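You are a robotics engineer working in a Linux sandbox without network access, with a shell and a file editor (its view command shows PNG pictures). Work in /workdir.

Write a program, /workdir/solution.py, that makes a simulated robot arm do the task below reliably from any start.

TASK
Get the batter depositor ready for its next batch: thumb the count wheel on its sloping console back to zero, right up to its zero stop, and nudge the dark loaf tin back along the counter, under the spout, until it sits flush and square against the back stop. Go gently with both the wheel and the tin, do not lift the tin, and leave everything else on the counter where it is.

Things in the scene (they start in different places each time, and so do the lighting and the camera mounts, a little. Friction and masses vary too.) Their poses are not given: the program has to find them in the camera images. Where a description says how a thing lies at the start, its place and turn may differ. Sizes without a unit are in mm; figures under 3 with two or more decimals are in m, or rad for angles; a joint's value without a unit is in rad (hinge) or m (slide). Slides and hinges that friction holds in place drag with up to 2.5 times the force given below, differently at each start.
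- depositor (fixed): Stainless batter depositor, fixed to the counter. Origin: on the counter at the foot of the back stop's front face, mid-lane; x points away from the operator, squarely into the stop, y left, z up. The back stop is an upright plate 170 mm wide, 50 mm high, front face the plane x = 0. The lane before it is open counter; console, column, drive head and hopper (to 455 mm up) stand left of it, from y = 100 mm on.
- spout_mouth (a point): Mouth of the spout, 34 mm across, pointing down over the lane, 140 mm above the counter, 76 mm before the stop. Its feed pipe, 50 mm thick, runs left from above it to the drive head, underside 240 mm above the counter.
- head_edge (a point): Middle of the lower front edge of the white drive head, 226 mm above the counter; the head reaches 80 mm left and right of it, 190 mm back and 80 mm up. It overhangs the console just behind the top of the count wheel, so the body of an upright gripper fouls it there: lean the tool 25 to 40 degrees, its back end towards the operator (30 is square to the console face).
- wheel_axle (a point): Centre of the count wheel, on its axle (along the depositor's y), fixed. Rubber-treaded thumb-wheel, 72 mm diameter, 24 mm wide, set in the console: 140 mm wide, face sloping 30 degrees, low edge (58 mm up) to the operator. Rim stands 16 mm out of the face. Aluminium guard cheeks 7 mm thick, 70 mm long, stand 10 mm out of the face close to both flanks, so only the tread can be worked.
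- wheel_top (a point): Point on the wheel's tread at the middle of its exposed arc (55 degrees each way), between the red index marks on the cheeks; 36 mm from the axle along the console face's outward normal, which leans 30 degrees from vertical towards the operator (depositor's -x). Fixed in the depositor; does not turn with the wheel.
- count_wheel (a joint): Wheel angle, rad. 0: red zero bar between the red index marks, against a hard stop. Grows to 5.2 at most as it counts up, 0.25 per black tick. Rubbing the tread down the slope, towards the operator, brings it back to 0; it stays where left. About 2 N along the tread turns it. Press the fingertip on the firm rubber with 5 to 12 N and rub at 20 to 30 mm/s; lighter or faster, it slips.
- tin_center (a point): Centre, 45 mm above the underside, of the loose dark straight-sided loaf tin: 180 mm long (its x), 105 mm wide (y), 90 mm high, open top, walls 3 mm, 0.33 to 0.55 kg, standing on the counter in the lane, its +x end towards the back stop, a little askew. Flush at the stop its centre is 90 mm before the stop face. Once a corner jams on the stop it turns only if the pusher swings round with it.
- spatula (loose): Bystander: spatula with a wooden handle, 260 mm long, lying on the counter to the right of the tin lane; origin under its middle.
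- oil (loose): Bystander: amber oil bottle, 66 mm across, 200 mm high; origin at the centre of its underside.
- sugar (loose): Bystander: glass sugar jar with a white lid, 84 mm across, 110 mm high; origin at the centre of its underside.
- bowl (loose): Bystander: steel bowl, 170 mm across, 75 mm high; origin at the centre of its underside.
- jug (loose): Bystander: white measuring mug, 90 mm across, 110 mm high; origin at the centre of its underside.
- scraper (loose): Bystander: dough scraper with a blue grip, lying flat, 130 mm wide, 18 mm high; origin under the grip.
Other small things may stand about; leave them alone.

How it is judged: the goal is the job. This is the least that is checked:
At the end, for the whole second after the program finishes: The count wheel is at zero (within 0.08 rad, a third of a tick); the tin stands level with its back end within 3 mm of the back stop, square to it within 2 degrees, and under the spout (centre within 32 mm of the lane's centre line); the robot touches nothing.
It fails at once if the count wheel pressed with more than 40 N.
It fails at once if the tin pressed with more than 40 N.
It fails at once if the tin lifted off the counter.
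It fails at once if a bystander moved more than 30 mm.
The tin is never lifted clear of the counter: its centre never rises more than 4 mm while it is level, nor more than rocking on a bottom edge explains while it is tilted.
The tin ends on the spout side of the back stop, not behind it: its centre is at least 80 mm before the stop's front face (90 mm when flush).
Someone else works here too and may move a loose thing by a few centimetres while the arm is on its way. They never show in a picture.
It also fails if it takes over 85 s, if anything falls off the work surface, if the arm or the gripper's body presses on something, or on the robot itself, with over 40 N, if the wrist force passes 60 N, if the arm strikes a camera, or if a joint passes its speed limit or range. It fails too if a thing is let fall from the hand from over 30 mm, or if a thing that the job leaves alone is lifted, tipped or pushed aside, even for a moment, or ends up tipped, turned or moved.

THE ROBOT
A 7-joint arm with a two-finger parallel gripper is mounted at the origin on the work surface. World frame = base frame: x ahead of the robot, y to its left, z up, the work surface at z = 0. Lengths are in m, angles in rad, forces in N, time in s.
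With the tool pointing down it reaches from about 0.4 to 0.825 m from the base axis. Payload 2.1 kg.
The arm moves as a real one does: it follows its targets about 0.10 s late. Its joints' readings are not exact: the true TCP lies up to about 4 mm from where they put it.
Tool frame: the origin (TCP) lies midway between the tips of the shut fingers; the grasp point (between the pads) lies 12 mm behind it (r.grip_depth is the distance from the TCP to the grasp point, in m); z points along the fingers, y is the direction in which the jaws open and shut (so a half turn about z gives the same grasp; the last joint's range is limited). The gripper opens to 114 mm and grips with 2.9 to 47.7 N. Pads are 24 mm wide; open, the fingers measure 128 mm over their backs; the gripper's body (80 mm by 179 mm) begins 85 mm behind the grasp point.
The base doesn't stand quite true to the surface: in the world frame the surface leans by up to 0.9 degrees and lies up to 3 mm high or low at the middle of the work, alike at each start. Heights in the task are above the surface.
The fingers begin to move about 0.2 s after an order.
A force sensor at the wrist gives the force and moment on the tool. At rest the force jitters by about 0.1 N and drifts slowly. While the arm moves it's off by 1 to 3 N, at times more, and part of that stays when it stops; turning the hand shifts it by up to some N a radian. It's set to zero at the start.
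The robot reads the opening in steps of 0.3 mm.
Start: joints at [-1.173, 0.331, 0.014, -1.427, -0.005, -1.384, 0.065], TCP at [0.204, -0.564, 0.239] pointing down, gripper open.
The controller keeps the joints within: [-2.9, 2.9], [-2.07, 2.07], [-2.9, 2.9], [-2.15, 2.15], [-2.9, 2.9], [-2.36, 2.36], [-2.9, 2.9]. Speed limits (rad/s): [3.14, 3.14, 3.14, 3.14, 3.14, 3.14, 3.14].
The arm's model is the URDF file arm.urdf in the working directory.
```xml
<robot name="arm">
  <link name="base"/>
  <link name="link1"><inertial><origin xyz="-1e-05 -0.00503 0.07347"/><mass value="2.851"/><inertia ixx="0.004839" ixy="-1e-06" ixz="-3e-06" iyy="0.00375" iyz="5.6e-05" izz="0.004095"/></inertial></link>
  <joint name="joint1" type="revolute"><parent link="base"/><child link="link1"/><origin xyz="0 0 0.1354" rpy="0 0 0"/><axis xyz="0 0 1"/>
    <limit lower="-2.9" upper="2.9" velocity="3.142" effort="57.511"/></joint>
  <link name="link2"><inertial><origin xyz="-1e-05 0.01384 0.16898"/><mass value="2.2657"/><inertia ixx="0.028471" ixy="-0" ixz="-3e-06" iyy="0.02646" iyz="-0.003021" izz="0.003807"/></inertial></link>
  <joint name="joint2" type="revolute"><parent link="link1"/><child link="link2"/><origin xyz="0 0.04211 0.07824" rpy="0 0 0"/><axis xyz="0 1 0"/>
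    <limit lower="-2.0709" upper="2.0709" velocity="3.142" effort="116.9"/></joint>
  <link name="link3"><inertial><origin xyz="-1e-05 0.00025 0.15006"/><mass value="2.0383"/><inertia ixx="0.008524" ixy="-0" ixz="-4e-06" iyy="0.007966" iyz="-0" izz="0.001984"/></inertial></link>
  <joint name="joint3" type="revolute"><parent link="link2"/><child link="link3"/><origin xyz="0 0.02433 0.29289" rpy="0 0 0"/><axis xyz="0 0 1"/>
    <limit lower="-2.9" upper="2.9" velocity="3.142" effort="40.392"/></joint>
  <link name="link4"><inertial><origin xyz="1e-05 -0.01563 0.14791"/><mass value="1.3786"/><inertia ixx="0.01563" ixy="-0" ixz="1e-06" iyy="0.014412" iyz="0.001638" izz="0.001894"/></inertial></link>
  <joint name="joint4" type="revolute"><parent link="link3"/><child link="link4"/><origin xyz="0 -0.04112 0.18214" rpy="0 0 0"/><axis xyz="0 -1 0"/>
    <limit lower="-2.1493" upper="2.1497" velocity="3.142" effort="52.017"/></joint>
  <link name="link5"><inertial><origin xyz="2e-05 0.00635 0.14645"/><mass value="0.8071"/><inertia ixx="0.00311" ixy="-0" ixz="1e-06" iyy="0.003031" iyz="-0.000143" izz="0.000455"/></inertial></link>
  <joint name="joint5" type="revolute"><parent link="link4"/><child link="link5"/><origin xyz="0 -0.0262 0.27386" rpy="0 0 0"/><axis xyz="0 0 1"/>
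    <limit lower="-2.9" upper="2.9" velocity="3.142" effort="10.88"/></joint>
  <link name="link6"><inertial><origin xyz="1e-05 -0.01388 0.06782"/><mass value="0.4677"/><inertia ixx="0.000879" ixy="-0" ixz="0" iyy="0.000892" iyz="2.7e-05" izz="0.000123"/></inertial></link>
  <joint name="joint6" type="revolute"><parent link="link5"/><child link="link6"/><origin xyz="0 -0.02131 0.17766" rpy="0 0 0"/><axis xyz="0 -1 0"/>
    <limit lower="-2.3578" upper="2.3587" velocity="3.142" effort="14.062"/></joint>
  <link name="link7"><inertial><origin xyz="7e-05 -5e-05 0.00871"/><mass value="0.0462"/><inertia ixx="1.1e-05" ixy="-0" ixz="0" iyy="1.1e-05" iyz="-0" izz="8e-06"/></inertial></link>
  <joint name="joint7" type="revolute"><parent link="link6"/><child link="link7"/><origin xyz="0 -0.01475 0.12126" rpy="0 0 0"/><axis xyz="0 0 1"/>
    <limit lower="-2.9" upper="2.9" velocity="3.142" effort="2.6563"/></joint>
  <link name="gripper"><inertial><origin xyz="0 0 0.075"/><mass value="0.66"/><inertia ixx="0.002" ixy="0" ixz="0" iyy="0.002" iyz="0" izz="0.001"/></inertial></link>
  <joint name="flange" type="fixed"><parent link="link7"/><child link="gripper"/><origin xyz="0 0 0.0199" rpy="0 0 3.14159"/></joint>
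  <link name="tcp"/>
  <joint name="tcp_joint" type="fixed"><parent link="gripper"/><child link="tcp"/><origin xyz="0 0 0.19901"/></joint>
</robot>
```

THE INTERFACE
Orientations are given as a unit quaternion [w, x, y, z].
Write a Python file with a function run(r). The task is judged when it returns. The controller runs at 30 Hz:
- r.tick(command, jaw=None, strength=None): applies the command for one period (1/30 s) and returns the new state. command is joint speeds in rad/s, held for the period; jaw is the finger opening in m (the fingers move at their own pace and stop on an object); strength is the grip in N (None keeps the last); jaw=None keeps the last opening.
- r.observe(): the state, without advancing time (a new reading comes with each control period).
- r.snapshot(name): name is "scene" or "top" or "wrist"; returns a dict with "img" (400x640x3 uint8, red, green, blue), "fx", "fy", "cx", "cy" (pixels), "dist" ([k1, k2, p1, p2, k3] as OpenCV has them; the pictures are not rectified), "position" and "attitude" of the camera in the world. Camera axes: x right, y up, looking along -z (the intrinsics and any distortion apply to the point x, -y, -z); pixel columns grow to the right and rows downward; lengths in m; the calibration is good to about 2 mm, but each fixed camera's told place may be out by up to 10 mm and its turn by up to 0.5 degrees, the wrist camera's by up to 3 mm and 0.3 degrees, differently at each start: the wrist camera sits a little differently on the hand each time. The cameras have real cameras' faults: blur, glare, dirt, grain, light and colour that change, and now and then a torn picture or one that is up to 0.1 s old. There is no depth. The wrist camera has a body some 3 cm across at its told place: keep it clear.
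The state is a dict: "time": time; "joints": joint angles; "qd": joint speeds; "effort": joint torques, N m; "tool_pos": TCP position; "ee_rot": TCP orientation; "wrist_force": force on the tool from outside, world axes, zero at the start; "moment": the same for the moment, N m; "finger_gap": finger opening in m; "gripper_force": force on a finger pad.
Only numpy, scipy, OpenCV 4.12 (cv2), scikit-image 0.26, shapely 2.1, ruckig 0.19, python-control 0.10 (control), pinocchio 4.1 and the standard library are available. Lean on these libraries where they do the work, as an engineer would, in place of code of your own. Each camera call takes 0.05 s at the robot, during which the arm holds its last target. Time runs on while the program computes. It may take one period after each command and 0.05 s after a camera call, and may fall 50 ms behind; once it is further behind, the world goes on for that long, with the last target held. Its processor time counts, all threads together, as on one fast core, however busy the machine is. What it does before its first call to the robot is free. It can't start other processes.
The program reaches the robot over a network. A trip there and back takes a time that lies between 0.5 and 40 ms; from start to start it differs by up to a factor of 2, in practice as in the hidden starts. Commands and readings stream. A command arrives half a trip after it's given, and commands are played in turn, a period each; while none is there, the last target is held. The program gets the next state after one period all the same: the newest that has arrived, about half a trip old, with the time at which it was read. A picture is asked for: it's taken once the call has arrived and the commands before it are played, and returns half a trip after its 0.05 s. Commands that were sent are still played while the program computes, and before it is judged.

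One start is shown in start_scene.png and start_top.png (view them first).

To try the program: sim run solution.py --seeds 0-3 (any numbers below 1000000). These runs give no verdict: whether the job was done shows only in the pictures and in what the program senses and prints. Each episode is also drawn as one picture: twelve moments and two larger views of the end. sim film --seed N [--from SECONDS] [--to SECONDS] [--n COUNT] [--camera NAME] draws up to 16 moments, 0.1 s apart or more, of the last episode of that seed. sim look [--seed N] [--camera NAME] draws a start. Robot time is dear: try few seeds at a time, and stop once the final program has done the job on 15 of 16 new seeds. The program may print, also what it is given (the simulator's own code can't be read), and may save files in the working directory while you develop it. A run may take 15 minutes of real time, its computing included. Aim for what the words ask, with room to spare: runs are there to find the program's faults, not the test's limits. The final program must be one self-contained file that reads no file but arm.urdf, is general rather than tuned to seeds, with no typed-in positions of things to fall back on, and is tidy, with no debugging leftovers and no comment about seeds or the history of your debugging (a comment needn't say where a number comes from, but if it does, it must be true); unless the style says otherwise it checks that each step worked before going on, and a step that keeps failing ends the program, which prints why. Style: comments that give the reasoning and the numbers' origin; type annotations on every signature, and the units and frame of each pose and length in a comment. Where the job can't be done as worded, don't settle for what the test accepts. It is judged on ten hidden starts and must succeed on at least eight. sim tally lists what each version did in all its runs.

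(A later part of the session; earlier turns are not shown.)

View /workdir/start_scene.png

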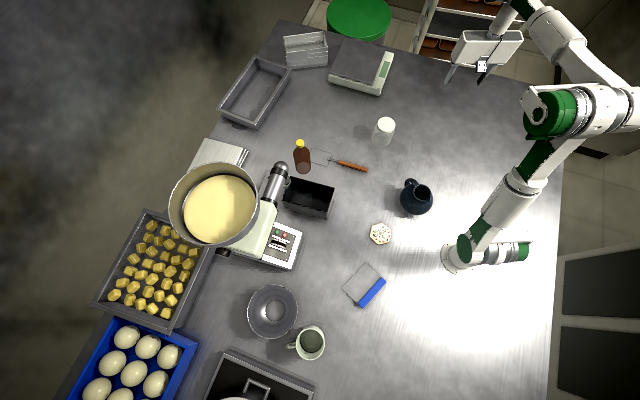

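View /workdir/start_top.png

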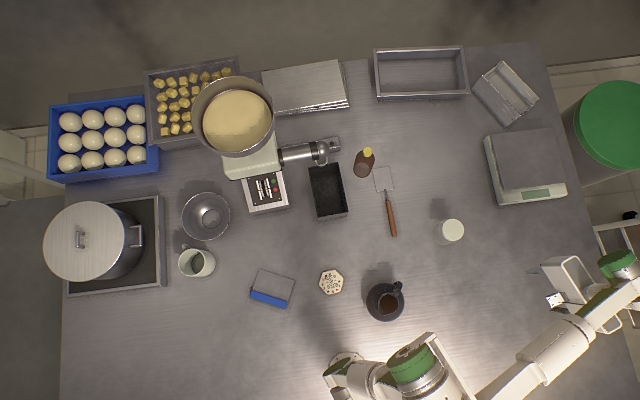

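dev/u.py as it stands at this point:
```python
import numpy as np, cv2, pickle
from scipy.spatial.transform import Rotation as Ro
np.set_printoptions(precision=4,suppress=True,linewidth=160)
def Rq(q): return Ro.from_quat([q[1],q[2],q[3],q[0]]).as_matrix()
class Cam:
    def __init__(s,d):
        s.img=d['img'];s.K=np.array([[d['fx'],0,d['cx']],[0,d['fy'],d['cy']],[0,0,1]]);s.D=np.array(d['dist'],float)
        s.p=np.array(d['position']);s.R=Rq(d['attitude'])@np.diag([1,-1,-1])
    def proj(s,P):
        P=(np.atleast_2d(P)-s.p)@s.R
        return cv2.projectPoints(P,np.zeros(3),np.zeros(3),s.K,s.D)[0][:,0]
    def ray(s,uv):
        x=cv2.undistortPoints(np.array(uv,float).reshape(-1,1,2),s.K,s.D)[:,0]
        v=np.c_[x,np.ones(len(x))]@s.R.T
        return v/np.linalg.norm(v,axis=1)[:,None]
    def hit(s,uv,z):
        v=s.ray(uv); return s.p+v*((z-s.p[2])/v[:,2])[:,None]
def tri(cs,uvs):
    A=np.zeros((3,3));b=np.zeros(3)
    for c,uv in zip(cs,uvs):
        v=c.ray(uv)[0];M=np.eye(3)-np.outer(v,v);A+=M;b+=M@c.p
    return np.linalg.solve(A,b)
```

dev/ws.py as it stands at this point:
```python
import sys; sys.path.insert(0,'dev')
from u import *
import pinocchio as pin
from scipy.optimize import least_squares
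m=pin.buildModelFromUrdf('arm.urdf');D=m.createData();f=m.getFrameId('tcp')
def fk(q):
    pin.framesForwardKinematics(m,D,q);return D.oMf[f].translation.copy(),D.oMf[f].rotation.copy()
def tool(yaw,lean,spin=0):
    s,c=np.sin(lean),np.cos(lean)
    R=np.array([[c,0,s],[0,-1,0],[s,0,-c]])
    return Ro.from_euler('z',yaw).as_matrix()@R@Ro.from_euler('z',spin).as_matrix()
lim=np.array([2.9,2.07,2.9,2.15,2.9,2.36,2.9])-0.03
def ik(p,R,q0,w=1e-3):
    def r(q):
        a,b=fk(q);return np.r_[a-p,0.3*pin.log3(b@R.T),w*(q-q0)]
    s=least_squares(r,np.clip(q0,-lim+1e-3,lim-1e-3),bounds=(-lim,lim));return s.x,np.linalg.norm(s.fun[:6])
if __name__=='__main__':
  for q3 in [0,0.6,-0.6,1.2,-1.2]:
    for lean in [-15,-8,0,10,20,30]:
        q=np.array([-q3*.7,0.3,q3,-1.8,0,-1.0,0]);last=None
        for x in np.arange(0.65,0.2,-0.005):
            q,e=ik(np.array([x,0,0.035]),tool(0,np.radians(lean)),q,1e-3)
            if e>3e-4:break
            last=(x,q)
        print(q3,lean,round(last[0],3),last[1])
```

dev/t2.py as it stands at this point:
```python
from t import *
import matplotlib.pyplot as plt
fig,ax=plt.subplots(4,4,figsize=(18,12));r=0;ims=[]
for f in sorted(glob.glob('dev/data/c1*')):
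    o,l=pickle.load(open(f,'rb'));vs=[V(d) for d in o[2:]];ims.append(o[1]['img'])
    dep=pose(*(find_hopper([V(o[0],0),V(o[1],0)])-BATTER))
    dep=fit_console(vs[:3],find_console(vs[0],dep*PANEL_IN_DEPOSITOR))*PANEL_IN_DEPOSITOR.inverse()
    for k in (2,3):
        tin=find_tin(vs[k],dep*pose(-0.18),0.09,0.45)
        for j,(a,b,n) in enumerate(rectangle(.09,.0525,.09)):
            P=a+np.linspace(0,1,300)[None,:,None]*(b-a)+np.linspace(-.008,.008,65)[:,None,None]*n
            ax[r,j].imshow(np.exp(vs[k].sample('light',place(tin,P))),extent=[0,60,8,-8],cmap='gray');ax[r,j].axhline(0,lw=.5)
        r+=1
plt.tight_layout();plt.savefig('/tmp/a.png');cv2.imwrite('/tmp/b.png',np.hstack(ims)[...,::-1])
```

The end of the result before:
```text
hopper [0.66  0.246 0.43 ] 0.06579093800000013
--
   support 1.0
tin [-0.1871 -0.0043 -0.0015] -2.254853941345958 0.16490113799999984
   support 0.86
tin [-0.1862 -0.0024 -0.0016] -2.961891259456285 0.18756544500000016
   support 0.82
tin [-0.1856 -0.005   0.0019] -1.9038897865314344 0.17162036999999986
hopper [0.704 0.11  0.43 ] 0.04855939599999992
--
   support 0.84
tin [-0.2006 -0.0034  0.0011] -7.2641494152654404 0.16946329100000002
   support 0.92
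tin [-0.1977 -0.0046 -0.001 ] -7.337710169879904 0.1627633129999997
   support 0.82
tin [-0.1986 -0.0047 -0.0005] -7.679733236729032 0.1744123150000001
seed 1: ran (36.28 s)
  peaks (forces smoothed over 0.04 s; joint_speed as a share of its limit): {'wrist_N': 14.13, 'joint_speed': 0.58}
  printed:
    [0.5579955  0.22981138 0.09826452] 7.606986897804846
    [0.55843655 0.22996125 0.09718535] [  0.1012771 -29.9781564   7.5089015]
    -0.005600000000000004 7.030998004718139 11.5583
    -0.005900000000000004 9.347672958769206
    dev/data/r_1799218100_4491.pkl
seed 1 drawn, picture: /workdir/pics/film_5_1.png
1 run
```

```bash
cd /workdir; cat > dev/pl.py <<'E'
import sys,glob;from u import *
import matplotlib.pyplot as plt
f=sys.argv[1] if len(sys.argv)>1 else sorted(glob.glob('dev/data/r_*'))[-1]
T,S=pickle.load(open(f,'rb'))
t=np.array([s['time'] for c,s in T]);F=np.array([s['wrist_force'] for c,s in T]);P=np.array([s['tool_pos'] for c,s in T]);R=np.array([Rq(s['ee_rot']) for c,s in T]);M=np.array([s['moment'] for c,s in T])
t0,t1=(float(sys.argv[2]),float(sys.argv[3])) if len(sys.argv)>2 else (7,100)
m=(t>t0)&(t<t1);R0=R[m][m.sum()//2]
if len(sys.argv)>4:R0=np.eye(3)
fig,ax=plt.subplots(3,1,figsize=(18,11),sharex=True)
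ax[0].plot(t[m],F[m]@R0);ax[1].plot(t[m],(P[m]-P[m][m.sum()//2])@R0*1000);ax[2].plot(t[m],M[m]@R0)
for a in ax:a.grid()
plt.tight_layout();plt.savefig('/tmp/a.png')
W=[s for s in S if s['name']=='wrist'][1::3]
ims=[(255*(s['img']/255.)**0.6).astype(np.uint8).copy() for s in W]
for i,s in zip(ims,W):cv2.putText(i,'%.1f'%s['state']['time'],(5,20),0,.7,(255,255,0),2)
while len(ims)%3:ims.append(ims[0]*0)
cv2.imwrite('/tmp/b.png',np.vstack([np.hstack(ims[i:i+3]) for i in range(0,len(ims),3)])[...,::-1])
E
python dev/pl.py
```

View /tmp/a.png

View /tmp/b.png

View /workdir/pics/film_5_1.png

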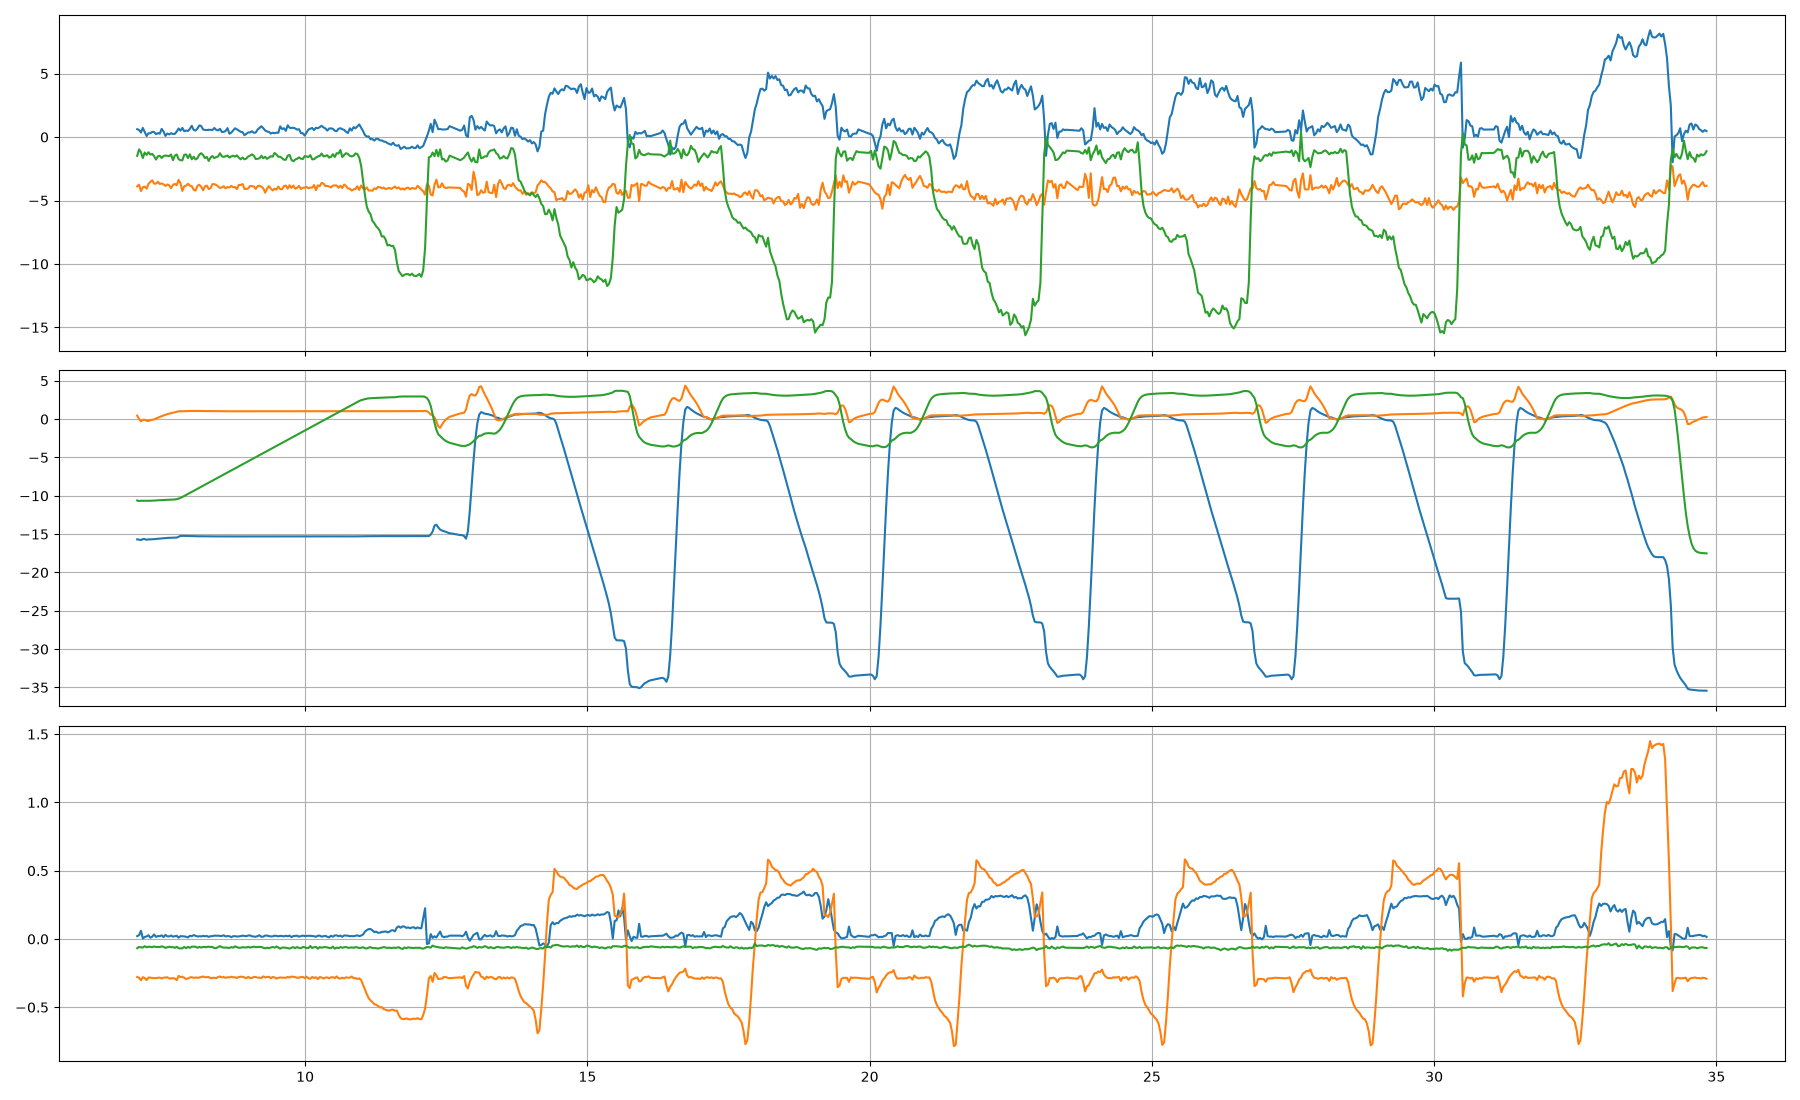

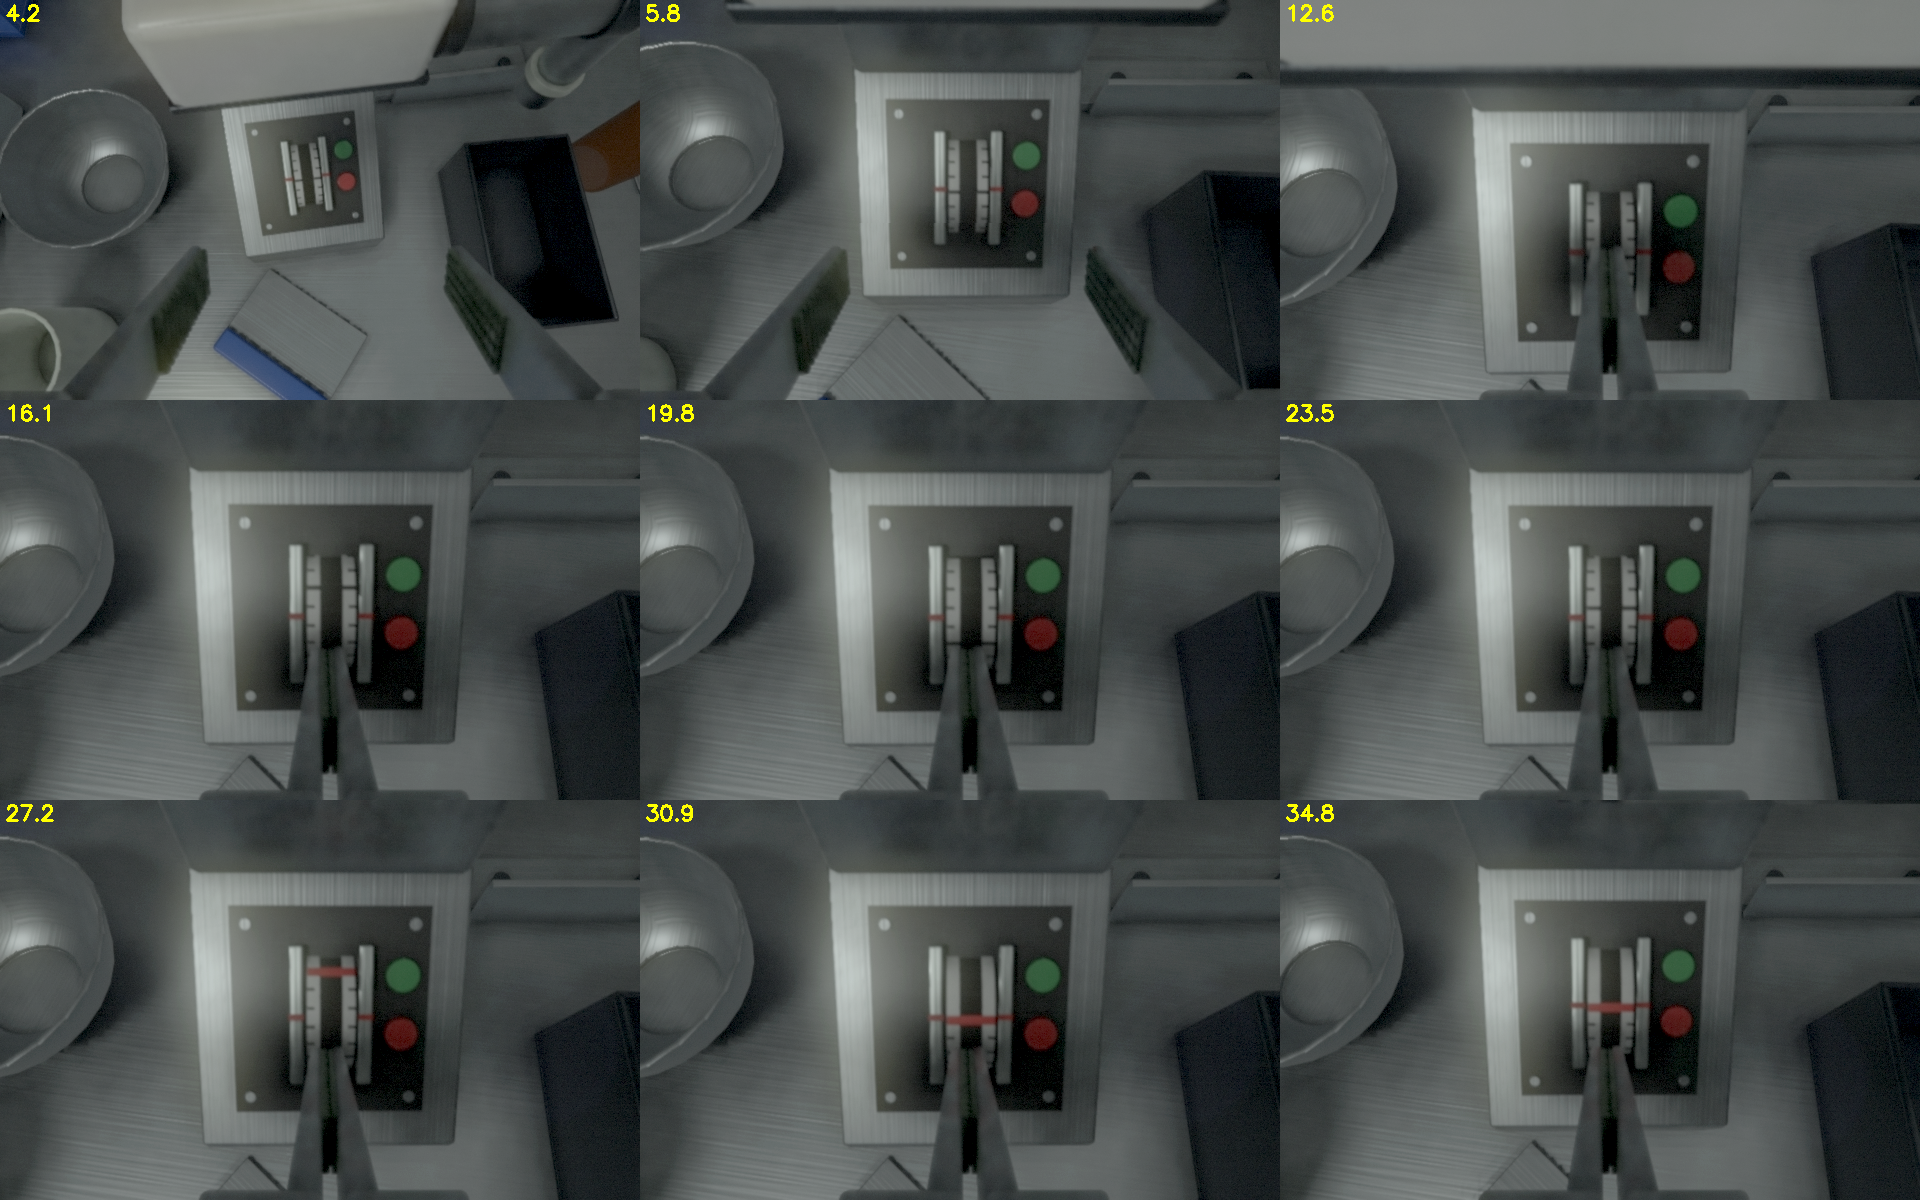

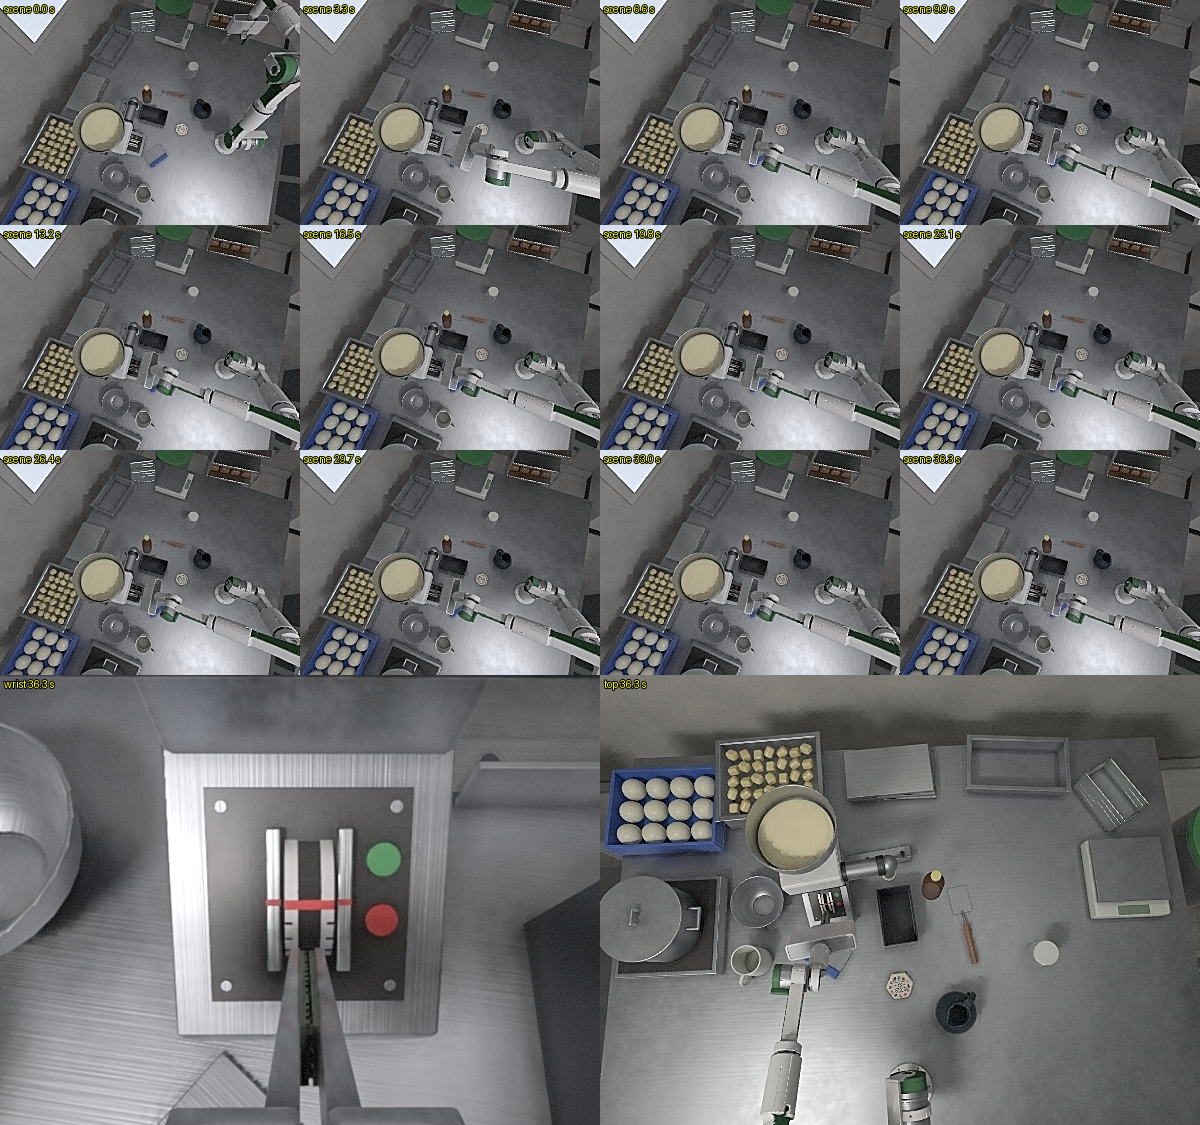

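```bash
cd /workdir; cat > dev/t3.py <<'E'
import sys,glob;from u import *
import matplotlib.pyplot as plt, pinocchio as pin
from ws import m,D,f as fid,fk
f=sorted(glob.glob('dev/data/r_*'))[-1]
T,S=pickle.load(open(f,'rb'))
t=np.array([s['time'] for c,s in T]);q=np.array([s['joints'] for c,s in T]);C=np.cumsum([c for c,s in T],0)/30
i0=np.searchsorted(t,7.5);C+=q[i0]-C[i0]
F=np.array([s['wrist_force'] for c,s in T]);M=np.array([s['moment'] for c,s in T])
R0=fk(q[i0])[1]
Pc=np.array([fk(x)[0] for x in C])@R0*1000;Pm=np.array([fk(x)[0] for x in q])@R0*1000
k=((t>10)&(t<20.5))
fig,ax=plt.subplots(4,1,figsize=(18,13),sharex=True)
ax[0].plot(t[k],(F[k]-F[i0])@R0);ax[1].plot(t[k],(Pm-Pc)[k]);ax[2].plot(t[k],(q-C)[k],label=list('1234567'));ax[2].legend();ax[3].plot(t[k],Pc[k,2]);ax[3].plot(t[k],Pm[k,2])
for a in ax:a.grid()
plt.tight_layout();plt.savefig('/tmp/a.png')
E
python dev/t3.py
```

View /tmp/a.png

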